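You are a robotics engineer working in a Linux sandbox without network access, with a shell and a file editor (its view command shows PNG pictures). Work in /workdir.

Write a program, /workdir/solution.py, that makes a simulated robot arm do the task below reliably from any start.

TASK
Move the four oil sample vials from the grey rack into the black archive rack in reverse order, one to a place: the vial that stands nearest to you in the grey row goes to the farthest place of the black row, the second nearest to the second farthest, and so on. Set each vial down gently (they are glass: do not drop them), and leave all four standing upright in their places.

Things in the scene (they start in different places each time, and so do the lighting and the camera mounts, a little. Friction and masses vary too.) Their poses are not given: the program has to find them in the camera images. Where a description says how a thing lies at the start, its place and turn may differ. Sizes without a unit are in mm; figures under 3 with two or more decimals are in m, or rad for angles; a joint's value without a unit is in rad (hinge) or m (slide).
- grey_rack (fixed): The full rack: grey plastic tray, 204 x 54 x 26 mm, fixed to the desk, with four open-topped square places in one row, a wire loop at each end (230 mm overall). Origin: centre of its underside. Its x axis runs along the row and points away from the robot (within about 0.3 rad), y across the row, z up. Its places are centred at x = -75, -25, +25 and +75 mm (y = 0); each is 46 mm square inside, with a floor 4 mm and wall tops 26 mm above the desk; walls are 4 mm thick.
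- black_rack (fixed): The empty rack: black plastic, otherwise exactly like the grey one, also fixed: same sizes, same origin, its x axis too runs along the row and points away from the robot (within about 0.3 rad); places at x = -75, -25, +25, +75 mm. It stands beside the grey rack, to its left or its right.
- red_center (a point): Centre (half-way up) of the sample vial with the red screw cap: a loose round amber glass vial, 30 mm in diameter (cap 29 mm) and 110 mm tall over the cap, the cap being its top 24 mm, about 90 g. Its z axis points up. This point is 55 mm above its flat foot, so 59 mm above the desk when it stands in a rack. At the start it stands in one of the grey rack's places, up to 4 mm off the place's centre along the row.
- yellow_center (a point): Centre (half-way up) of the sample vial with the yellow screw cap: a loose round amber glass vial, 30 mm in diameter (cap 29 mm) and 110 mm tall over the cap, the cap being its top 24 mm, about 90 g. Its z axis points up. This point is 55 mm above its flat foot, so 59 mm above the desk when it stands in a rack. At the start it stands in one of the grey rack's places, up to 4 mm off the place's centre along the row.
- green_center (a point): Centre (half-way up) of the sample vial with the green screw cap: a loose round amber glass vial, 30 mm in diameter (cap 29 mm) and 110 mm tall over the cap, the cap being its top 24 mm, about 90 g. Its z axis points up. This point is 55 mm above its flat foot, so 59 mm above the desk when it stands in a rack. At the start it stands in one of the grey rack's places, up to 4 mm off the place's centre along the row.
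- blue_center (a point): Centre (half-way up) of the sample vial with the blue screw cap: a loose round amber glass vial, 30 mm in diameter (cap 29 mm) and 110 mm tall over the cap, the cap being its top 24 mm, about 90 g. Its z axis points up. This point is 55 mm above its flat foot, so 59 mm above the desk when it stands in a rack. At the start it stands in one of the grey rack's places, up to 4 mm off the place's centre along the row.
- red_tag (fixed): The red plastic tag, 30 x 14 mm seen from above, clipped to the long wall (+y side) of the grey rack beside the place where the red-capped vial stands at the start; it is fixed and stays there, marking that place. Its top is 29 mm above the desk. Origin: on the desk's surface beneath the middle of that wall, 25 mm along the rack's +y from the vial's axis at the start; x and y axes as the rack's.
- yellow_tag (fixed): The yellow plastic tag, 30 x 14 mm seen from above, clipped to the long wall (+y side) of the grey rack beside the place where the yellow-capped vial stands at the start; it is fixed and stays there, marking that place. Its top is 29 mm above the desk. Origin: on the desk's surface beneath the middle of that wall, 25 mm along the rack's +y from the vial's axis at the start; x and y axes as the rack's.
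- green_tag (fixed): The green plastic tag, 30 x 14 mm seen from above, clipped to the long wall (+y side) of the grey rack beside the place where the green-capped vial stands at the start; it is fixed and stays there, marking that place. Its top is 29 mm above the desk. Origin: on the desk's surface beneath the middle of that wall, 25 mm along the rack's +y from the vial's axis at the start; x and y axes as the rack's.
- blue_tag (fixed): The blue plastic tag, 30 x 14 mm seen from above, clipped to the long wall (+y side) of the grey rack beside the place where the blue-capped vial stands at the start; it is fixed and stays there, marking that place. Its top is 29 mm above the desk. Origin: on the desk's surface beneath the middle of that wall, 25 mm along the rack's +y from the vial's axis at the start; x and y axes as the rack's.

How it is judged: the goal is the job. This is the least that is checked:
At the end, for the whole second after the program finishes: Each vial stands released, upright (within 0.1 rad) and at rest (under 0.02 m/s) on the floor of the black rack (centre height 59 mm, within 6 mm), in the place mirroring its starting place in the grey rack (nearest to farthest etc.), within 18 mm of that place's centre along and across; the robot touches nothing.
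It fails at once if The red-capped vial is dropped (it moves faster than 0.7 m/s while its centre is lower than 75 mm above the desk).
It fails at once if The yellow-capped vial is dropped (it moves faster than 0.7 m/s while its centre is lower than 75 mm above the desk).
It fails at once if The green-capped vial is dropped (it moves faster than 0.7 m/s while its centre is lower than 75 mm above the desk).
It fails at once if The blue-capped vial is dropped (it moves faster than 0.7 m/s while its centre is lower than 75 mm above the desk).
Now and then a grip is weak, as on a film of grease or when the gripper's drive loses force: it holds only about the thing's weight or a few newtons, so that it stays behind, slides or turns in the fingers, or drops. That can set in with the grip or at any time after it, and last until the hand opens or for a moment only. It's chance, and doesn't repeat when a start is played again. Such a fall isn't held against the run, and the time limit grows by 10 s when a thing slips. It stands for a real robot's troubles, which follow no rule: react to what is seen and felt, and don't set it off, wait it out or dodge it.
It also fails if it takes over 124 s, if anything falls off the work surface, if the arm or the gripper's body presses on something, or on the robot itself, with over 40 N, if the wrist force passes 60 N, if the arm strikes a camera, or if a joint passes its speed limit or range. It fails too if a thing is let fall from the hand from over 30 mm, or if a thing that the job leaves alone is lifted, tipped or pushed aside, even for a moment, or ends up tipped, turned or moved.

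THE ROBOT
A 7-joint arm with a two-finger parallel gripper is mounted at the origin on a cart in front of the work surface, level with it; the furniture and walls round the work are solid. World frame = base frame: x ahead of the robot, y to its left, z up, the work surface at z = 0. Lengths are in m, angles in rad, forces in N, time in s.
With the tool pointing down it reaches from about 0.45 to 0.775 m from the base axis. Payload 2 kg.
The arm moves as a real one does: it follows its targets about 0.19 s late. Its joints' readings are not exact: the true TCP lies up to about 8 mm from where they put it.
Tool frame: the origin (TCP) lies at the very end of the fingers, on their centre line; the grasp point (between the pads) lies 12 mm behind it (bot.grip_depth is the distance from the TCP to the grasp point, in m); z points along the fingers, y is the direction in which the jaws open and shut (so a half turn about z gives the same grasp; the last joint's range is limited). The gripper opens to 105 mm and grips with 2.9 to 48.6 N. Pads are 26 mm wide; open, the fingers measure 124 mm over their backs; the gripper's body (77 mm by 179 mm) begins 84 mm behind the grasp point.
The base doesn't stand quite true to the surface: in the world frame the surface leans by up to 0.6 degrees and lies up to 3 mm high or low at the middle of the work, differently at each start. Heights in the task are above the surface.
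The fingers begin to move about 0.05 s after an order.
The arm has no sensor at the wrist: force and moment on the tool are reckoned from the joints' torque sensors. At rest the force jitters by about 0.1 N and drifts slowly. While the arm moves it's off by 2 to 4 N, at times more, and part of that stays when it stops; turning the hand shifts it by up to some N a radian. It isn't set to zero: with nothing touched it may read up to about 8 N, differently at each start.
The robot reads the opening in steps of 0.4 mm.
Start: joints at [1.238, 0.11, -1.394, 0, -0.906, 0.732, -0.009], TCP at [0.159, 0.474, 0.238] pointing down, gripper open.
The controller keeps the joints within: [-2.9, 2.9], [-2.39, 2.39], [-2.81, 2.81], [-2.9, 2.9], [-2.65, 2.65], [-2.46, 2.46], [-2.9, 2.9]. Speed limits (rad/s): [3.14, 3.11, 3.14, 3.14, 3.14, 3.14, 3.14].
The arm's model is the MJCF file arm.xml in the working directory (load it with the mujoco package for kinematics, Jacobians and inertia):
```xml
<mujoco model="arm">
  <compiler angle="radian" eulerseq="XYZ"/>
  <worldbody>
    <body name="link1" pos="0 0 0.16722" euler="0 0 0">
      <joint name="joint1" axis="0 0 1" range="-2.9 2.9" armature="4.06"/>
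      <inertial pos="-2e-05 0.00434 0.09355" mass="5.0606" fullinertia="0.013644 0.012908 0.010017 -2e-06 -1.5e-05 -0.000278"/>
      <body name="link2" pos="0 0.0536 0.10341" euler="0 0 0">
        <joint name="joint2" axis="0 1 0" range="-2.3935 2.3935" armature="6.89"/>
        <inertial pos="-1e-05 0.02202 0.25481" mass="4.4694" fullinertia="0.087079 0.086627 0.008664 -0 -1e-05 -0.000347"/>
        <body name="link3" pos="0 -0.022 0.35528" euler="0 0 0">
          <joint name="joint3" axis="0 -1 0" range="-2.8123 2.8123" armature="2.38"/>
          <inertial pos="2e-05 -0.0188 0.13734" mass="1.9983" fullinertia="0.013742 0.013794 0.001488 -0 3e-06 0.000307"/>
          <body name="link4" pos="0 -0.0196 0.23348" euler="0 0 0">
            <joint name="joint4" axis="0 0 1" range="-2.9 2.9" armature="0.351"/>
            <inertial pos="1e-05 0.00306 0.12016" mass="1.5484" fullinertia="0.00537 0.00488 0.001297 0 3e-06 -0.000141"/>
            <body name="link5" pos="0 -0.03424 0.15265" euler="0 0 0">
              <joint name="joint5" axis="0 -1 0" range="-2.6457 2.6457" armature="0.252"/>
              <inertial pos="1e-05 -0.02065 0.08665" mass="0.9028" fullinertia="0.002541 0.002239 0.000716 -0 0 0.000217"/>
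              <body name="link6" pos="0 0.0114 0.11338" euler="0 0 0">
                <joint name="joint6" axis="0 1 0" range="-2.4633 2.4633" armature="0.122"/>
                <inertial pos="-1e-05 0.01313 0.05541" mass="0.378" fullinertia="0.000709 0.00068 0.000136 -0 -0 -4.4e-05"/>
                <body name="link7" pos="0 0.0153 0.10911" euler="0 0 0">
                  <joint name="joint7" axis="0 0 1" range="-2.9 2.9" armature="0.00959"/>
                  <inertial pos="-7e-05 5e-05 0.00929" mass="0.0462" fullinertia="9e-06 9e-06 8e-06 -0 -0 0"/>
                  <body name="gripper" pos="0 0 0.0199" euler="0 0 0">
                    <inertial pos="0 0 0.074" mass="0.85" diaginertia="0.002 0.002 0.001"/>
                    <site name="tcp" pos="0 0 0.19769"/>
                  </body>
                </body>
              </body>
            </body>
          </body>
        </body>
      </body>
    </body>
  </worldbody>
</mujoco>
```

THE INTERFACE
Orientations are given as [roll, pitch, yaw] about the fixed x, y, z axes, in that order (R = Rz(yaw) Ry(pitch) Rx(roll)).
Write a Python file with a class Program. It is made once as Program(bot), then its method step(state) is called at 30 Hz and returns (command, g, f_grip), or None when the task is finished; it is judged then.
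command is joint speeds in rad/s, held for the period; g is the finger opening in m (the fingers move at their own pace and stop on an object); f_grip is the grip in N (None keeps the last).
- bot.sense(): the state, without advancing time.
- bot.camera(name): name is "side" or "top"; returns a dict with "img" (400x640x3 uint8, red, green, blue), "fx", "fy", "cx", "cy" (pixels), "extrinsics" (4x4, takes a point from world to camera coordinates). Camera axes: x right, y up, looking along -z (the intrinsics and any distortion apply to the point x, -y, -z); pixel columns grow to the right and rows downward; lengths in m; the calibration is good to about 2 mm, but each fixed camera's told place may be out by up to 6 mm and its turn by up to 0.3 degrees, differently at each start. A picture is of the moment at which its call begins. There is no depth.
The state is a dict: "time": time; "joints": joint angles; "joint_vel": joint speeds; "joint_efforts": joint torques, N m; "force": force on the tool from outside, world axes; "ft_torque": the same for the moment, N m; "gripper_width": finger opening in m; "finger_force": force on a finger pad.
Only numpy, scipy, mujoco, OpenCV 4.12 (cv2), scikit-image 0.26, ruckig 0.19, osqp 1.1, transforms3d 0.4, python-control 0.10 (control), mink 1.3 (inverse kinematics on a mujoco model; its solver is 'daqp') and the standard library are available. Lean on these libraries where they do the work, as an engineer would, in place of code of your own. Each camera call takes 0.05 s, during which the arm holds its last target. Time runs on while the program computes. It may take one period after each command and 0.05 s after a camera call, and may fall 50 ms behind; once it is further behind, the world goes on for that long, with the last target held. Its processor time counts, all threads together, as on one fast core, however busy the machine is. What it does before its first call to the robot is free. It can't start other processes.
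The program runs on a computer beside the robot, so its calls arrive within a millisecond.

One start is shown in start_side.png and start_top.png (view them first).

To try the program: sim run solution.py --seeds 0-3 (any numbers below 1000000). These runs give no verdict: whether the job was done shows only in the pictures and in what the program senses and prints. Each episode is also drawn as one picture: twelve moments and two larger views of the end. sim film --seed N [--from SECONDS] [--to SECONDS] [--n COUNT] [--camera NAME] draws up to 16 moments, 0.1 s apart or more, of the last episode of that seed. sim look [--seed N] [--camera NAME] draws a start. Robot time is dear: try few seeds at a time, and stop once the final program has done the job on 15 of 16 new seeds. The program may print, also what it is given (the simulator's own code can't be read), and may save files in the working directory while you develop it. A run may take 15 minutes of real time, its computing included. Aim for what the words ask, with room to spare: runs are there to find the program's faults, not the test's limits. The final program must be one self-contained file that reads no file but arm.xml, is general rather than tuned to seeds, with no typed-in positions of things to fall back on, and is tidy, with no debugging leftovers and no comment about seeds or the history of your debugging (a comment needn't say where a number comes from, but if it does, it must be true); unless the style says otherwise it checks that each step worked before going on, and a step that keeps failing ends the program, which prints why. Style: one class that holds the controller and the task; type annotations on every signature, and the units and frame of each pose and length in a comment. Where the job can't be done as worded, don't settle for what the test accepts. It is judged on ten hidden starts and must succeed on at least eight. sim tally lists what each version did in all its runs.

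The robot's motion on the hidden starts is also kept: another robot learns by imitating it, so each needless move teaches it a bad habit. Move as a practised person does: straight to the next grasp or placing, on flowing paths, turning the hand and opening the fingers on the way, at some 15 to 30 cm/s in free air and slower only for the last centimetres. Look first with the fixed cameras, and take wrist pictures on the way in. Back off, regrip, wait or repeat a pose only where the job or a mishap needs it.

View /workdir/start_side.png

View /workdir/start_top.png

```bash
cd /workdir; ls -la; sim --help; nproc; python -V
```

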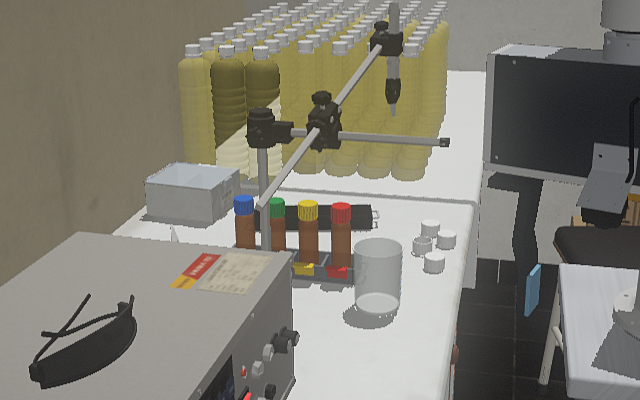

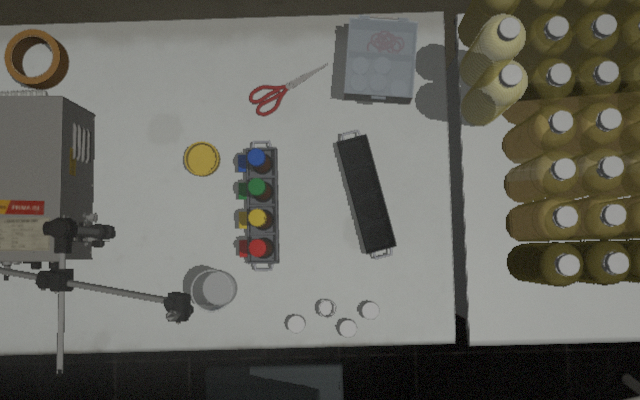

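```text
total 752
drwxr-xr-x  3 agent agent   4096 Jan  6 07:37 .
drwxr-xr-x 23 root  root    4096 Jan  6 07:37 ..
-rw-r--r--  1 agent agent   2399 Jan  1  1970 arm.xml
drwxr-xr-x  2 agent agent   4096 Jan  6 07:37 pics
-rw-r--r--  1 agent agent 362330 Jan  1  1970 start_side.png
-rw-r--r--  1 agent agent 387972 Jan  1  1970 start_top.png
usage: sim [-h] {run,look,film,tally} ...

positional arguments:
  {run,look,film,tally}

options:
  -h, --help            show this help message and exit
4
Python 3.13.15
```

```bash
cd /workdir; for c in run look film tally; do sim $c --help; done; ls pics; for s in 1 2 3 4 5 6; do sim look --seed $s; done; ls pics
```

```text
usage: sim run [-h] [--seeds SEEDS] [--film] program

positional arguments:
  program

options:
  -h, --help     show this help message and exit
  --seeds SEEDS
  --film
usage: sim look [-h] [--seed SEED] [--camera CAMERA]

options:
  -h, --help       show this help message and exit
  --seed SEED
  --camera CAMERA
usage: sim film [-h] [--seed SEED] [--from START] [--to STOP] [--n N]
                [--camera CAMERA]

options:
  -h, --help       show this help message and exit
  --seed SEED
  --from START
  --to STOP
  --n N
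  --camera CAMERA
usage: sim tally [-h] [program]

positional arguments:
  program

options:
  -h, --help  show this help message and exit
picture: /workdir/pics/look_1.png
picture: /workdir/pics/look_2.png
picture: /workdir/pics/look_3.png
picture: /workdir/pics/look_4.png
picture: /workdir/pics/look_5.png
picture: /workdir/pics/look_6.png
look_1.png
look_2.png
look_3.png
look_4.png
look_5.png
look_6.png
```

```bash
cd /workdir; python -c "
import cv2
print(cv2.imread('pics/look_1.png').shape)"
cat > grab.py <<'E'
import numpy as np, pickle, time, os
class Program:
    def __init__(s,bot):
        s.bot=bot
        d={n:bot.camera(n) for n in('top','side')}
        d['state']=bot.sense()
        os.makedirs('data',exist_ok=True)
        k=len(os.listdir('data'))
        pickle.dump(d,open('data/%d_%d.pkl'%(time.time()*1000,os.getpid()),'wb'))
        np.set_printoptions(precision=4,suppress=True)
        print(d['state'], [a for a in dir(bot) if a[0]!='_'])
        for n in('top','side'):
            print({k:v for k,v in d[n].items() if k!='img'}, np.linalg.inv(d[n]['extrinsics']))
    def step(s,st): return None
E
sim run grab.py --seeds 0-1; ls data
```

View /workdir/pics/look_1.png

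```text
(400, 640, 3)
seed 0: ran (1.4 s)
  peaks (forces smoothed over 0.04 s; joint_speed as a share of its limit): {'wrist_N': 0.02, 'joint_speed': 0.0}
  printed:
    {'time': 0.1, 'joints': array([ 1.2381,  0.1107, -1.3946,  0.0001, -0.9061,  0.7317, -0.0089]), 'joint_vel': array([ 0.0002,  0.0003, -0.0001,  0.001 , -0.001 , -0.0014,  0.0004]), 'joint_efforts': array([  0.4235, -22.4216,  17.889 ,  -0.2655,   0.8505,   0.6125,
             0.1203]), 'force': array([ 1.5906,  1.3396, -2.2156]), 'ft_torque': array([ 0.2958, -0.1928,  0.1009]), 'finger_force': 0.0, 'gripper_width': 0.10508} ['IKError', 'camera', 'grip_depth', 'sense']
    {'fx': 778.7738552020008, 'fy': 778.7738552020008, 'cx': 326.23793657731926, 'cy': 203.15446102436636, 'extrinsics': array([[ 0.0027, -1.    , -0.004 , -0.1584],
           [ 0.9975,  0.0024,  0.0713, -0.5628],
           [-0.0713, -0.0041,  0.9974, -1.3441],
           [ 0.    ,  0.    ,  0.    ,  1.    ]])} [[ 0.0027  0.9975 -0.0713  0.466 ]
     [-1.      0.0024 -0.0041 -0.1626]
     [-0.004   0.0713  0.9974  1.3802]
     [ 0.      0.      0.      1.    ]]
    {'fx': 796.5347121203312, 'fy': 796.5347121203312, 'cx': 315.51980198907063, 'cy': 190.0072864244845, 'extrinsics': array([[-0.9687, -0.2477, -0.0146,  0.4791],
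           [ 0.0722, -0.338 ,  0.9384, -0.1648],
           [-0.2374,  0.908 ,  0.3453, -1.0608],
           [ 0.    ,  0.    ,  0.    ,  1.    ]])} [[-0.9687  0.0722 -0.2374  0.2242]
     [-0.2477 -0.338   0.908   1.0262]
     [-0.0146  0.9384  0.3453  0.528 ]
     [ 0.      0.      0.      1.    ]]
seed 1: ran (1.4 s)
  peaks (forces smoothed over 0.04 s; joint_speed as a share of its limit): {'wrist_N': 0.02, 'joint_speed': 0.0}
  printed:
    {'time': 0.1, 'joints': array([ 1.2381,  0.1107, -1.3946,  0.0001, -0.9061,  0.7317, -0.0089]), 'joint_vel': array([-0.0007, -0.0004,  0.0005,  0.0005, -0.0011, -0.0001,  0.0008]), 'joint_efforts': array([  0.0092, -31.4001,  21.5402,  -0.4067,   1.9971,  -0.314 ,
             0.0919]), 'force': array([-0.1928, -2.5115, -0.5715]), 'ft_torque': array([-0.0113, -0.0185,  0.1025]), 'finger_force': 0.0, 'gripper_width': 0.10508} ['IKError', 'camera', 'grip_depth', 'sense']
    {'fx': 778.7738552020008, 'fy': 778.7738552020008, 'cx': 326.23793657731926, 'cy': 203.15446102436636, 'extrinsics': array([[-0.0192, -0.9998,  0.0064, -0.1644],
           [ 0.9991, -0.019 ,  0.0387, -0.5328],
           [-0.0386,  0.0071,  0.9992, -1.3528],
           [ 0.    ,  0.    ,  0.    ,  1.    ]])} [[-0.0192  0.9991 -0.0386  0.4769]
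     [-0.9998 -0.019   0.0071 -0.1648]
     [ 0.0064  0.0387  0.9992  1.3735]
     [ 0.      0.      0.      1.    ]]
    {'fx': 796.5347121203312, 'fy': 796.5347121203312, 'cx': 315.51980198907063, 'cy': 190.0072864244845, 'extrinsics': array([[-0.9729, -0.2313,  0.0009,  0.4783],
           [ 0.0842, -0.351 ,  0.9326, -0.1645],
           [-0.2154,  0.9074,  0.3609, -1.0817],
           [ 0.    ,  0.    ,  0.    ,  1.    ]])} [[-0.9729  0.0842 -0.2154  0.2462]
     [-0.2313 -0.351   0.9074  1.0344]
     [ 0.0009  0.9326  0.3609  0.5435]
     [ 0.      0.      0.      1.    ]]
2 run
1799221079206_1026.pkl
1799221080285_1025.pkl
```

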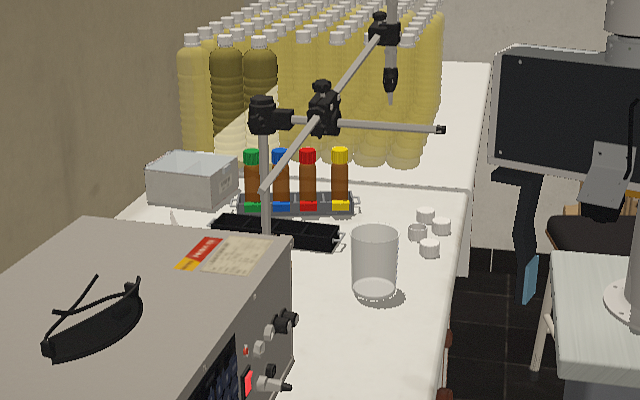

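```bash
cd /workdir; rm -r data; sed -i '/print/d;/for n in(.top.,.side.):$/d' grab.py; sed -i 's/        np.set_printoptions.*//' grab.py; cat grab.py
mkdir -p d; for s in $(seq 0 15); do sim run grab.py --seeds $s >/dev/null; mv data/*.pkl d/$s.pkl; done; ls d
python -c "
import pickle,cv2,numpy as np
for n in('top','side'):
  I=[pickle.load(open(f'd/{s}.pkl','rb'))[n]['img'][:,:,::-1] for s in range(12)]
  cv2.imwrite(n+'.png',np.vstack([np.hstack(I[i*3:i*3+3]) for i in range(4)]))
"
```

View /workdir/top.png

View /workdir/side.png

```text
import numpy as np, pickle, time, os
class Program:
    def __init__(s,bot):
        s.bot=bot
        d={n:bot.camera(n) for n in('top','side')}
        d['state']=bot.sense()
        os.makedirs('data',exist_ok=True)
        k=len(os.listdir('data'))
        pickle.dump(d,open('data/%d_%d.pkl'%(time.time()*1000,os.getpid()),'wb'))
    def step(s,st): return None
0.pkl
1.pkl
10.pkl
11.pkl
12.pkl
13.pkl
14.pkl
15.pkl
2.pkl
3.pkl
4.pkl
5.pkl
6.pkl
7.pkl
8.pkl
9.pkl
```

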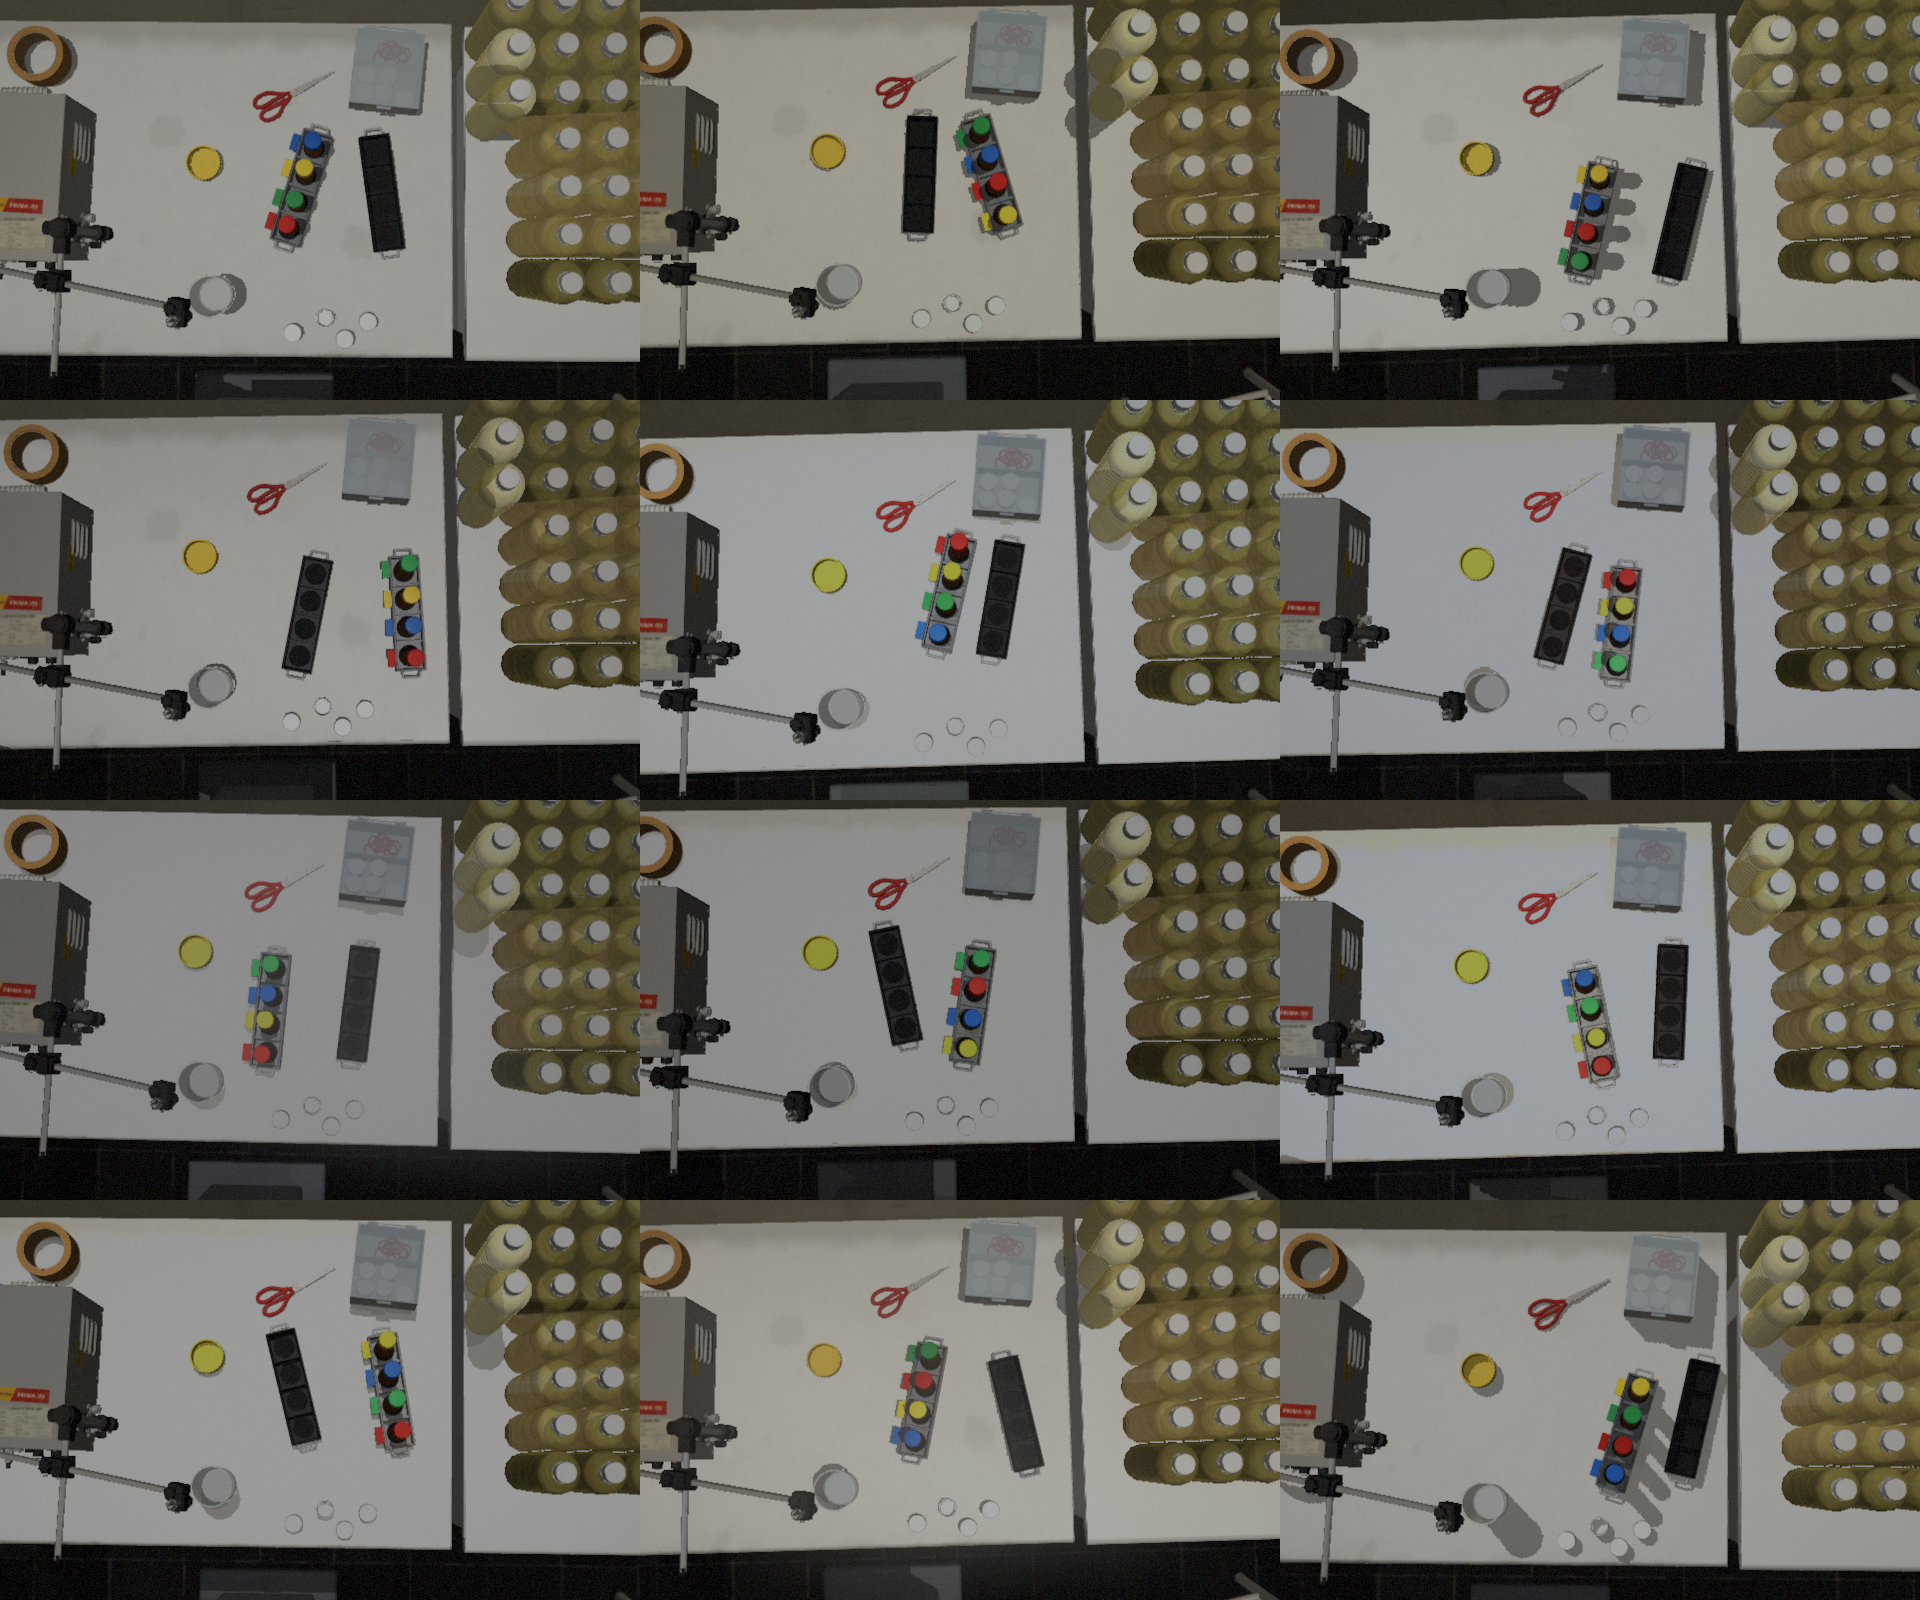

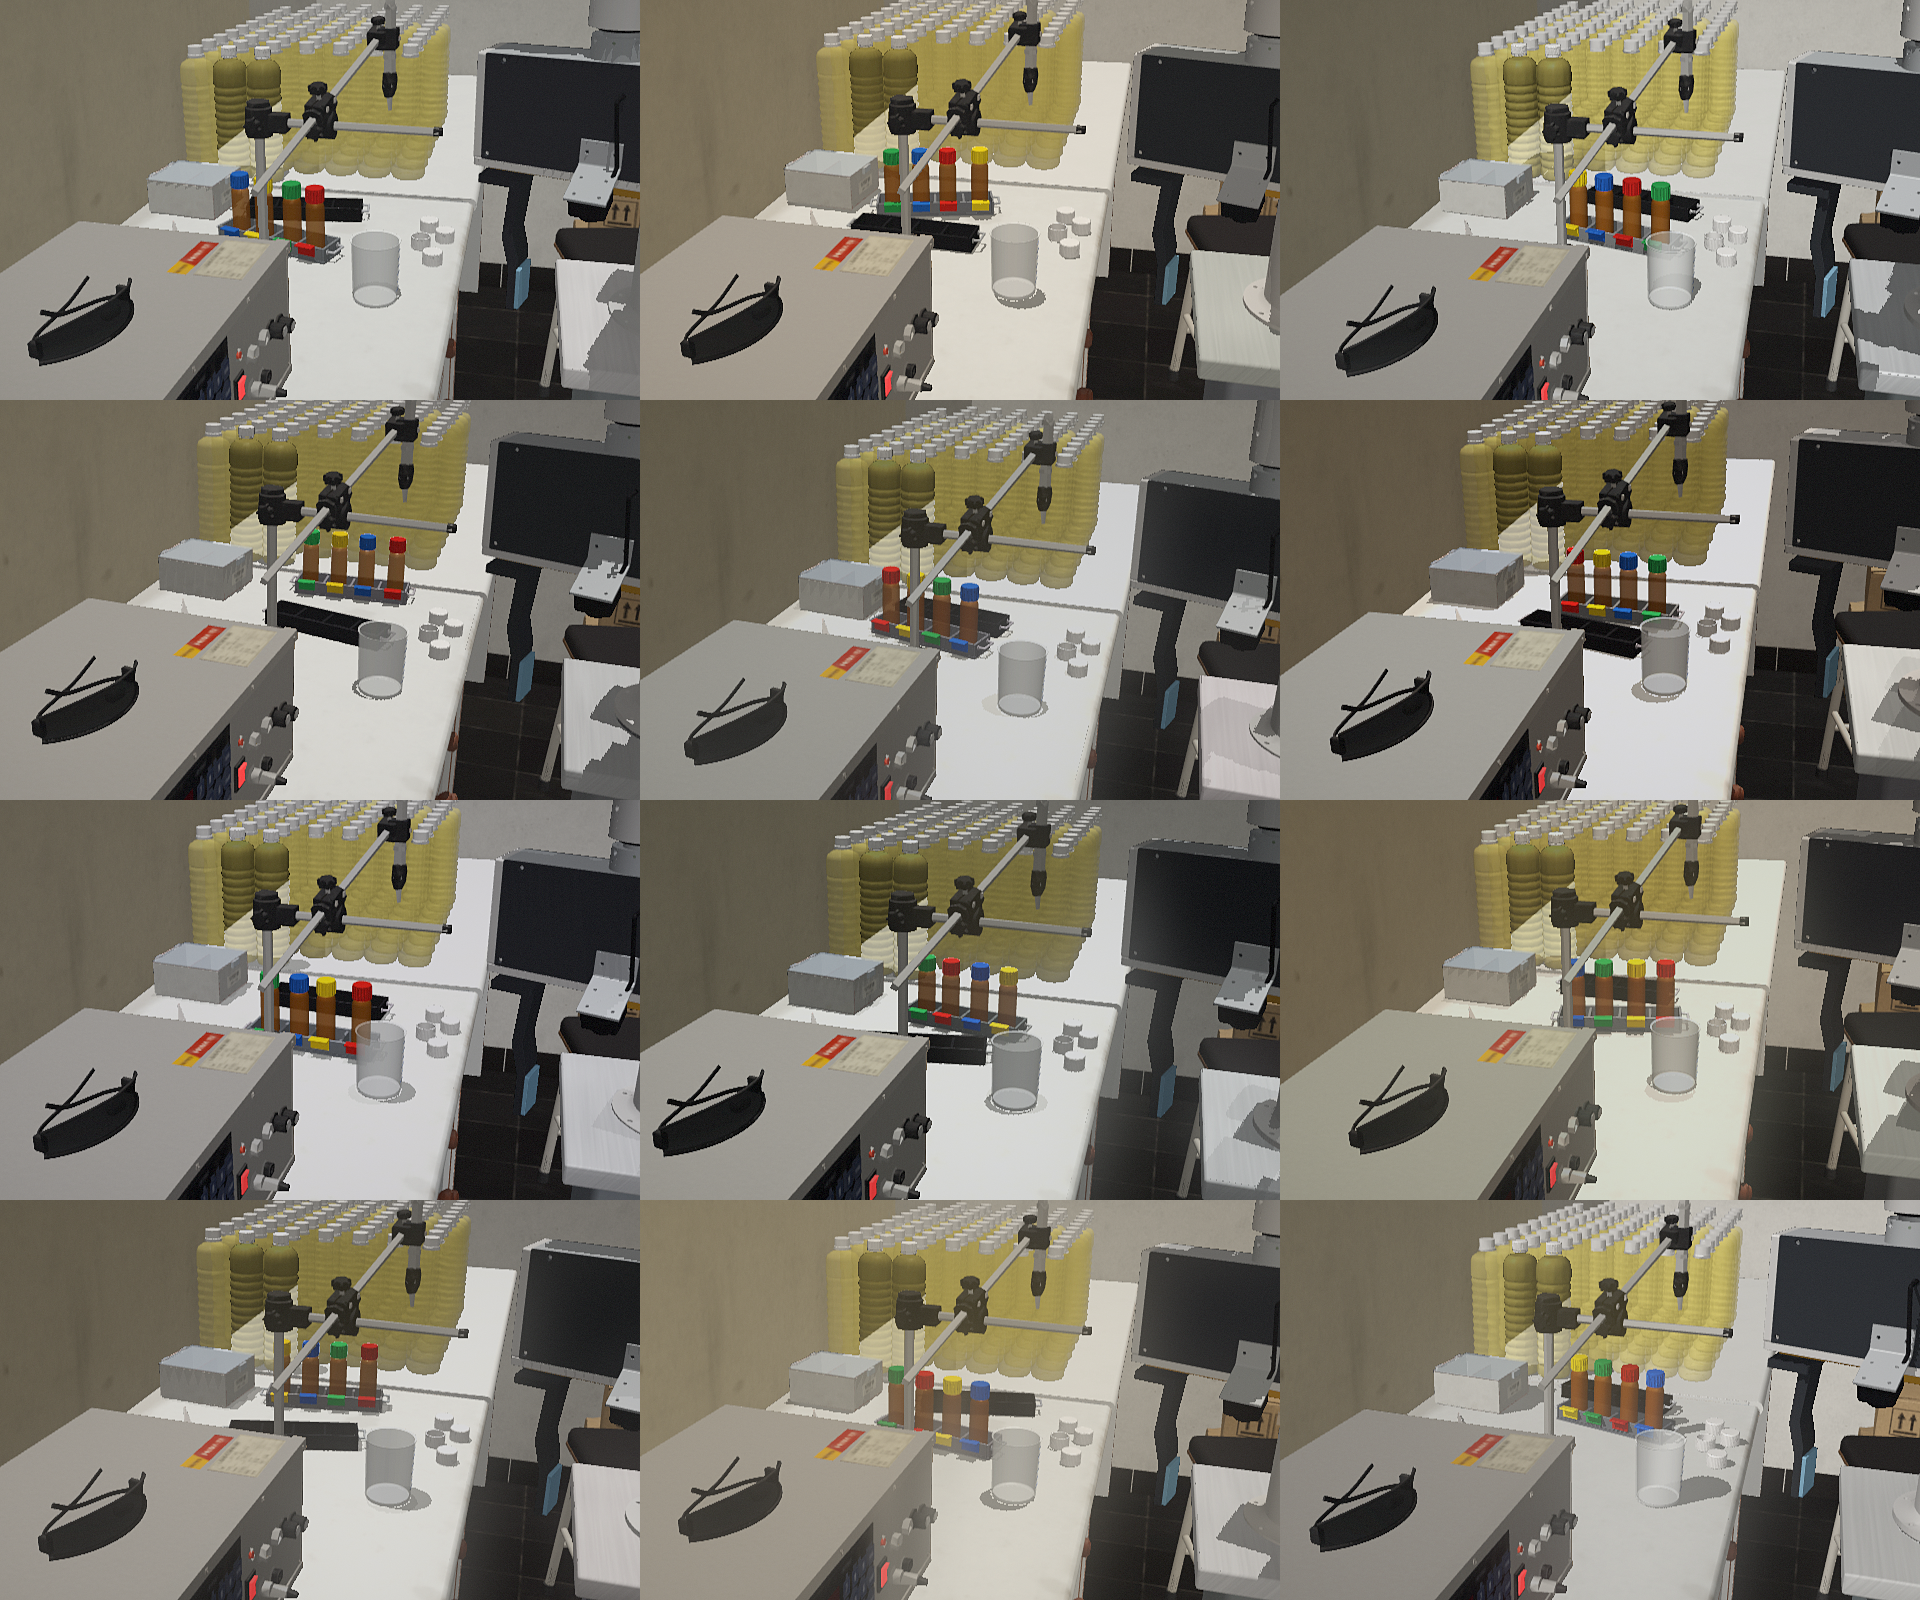

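```bash
cd /workdir; cat > u.py <<'E'
import pickle,cv2,numpy as np
np.set_printoptions(precision=4,suppress=True,linewidth=160)
def L(s): return pickle.load(open(f'd/{s}.pkl','rb'))
def ray(c,u,v):
    T=np.linalg.inv(c['extrinsics']); d=T[:3,:3]@np.array([(u-c['cx'])/c['fx'],-(v-c['cy'])/c['fy'],-1]); return T[:3,3],d/np.linalg.norm(d)
def onz(c,u,v,z):
    o,d=ray(c,u,v); return o+d*(z-o[2])/d[2]
def tri(d,a,b):
    o1,d1=ray(d['top'],*a);o2,d2=ray(d['side'],*b)
    t=np.linalg.lstsq(np.c_[d1,-d2],o2-o1,rcond=None)[0]; return (o1+t[0]*d1+o2+t[1]*d2)/2, np.linalg.norm(o1+t[0]*d1-o2-t[1]*d2)
E
python -c "
from u import *
d=L(0)
for n,a,b in [('clamp end',(178,312),(383,36)),('mid clamp',(54,280),(320,120)),('post',(62,232),(260,118)),('rod end',(54,374),(438,132)),('beaker',(213,293),(376,240)),('bottle',(519,91),(260,50)),('bottle',(519,44),(229,50))]: print(n,tri(d,a,b))
for p in [(380,135),(385,250),(313,145),(287,226),(380,110),(460,200),(505,280)]: print(p,onz(d['top'],*p,0.03))
I=[cv2.resize(L(s)['top']['img'][110:300,230:450,::-1],None,fx=4,fy=4,interpolation=cv2.INTER_CUBIC) for s in (0,3,6,11)]
cv2.imwrite('z.png',np.clip(1.5*np.vstack([np.hstack(I[:2]),np.hstack(I[2:])]),0,255))
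"
```

View /workdir/z.png

```text
clamp end (array([0.3949, 0.0333, 0.363 ]), np.float64(0.0033449650017691075))
mid clamp (array([0.4328, 0.2168, 0.3013]), np.float64(0.006163449981619072))
post (array([0.5013, 0.2092, 0.2979]), np.float64(0.0017725552131623034))
rod end (array([0.3045, 0.2162, 0.2947]), np.float64(0.004241851498686758))
beaker (array([0.4043, 0.0295, 0.0814]), np.float64(0.00931817619778175))
bottle (array([ 0.7133, -0.44  ,  0.2511]), np.float64(0.0020002308736453904))
bottle (array([ 0.7811, -0.4424,  0.249 ]), np.float64(0.003967381412764315))
(380, 135) [ 0.6822 -0.2507  0.03  ]
(385, 250) [ 0.4814 -0.2589  0.03  ]
(313, 145) [ 0.6643 -0.1336  0.03  ]
(287, 226) [ 0.5225 -0.089   0.03  ]
(380, 110) [ 0.7264 -0.2508  0.03  ]
(460, 200) [ 0.5685 -0.3894  0.03  ]
(505, 280) [ 0.4303 -0.4656  0.03  ]
[ WARN:0@0.161] global loadsave.cpp:1063 imwrite_ Unsupported depth image for selected encoder is fallbacked to CV_8U.
```

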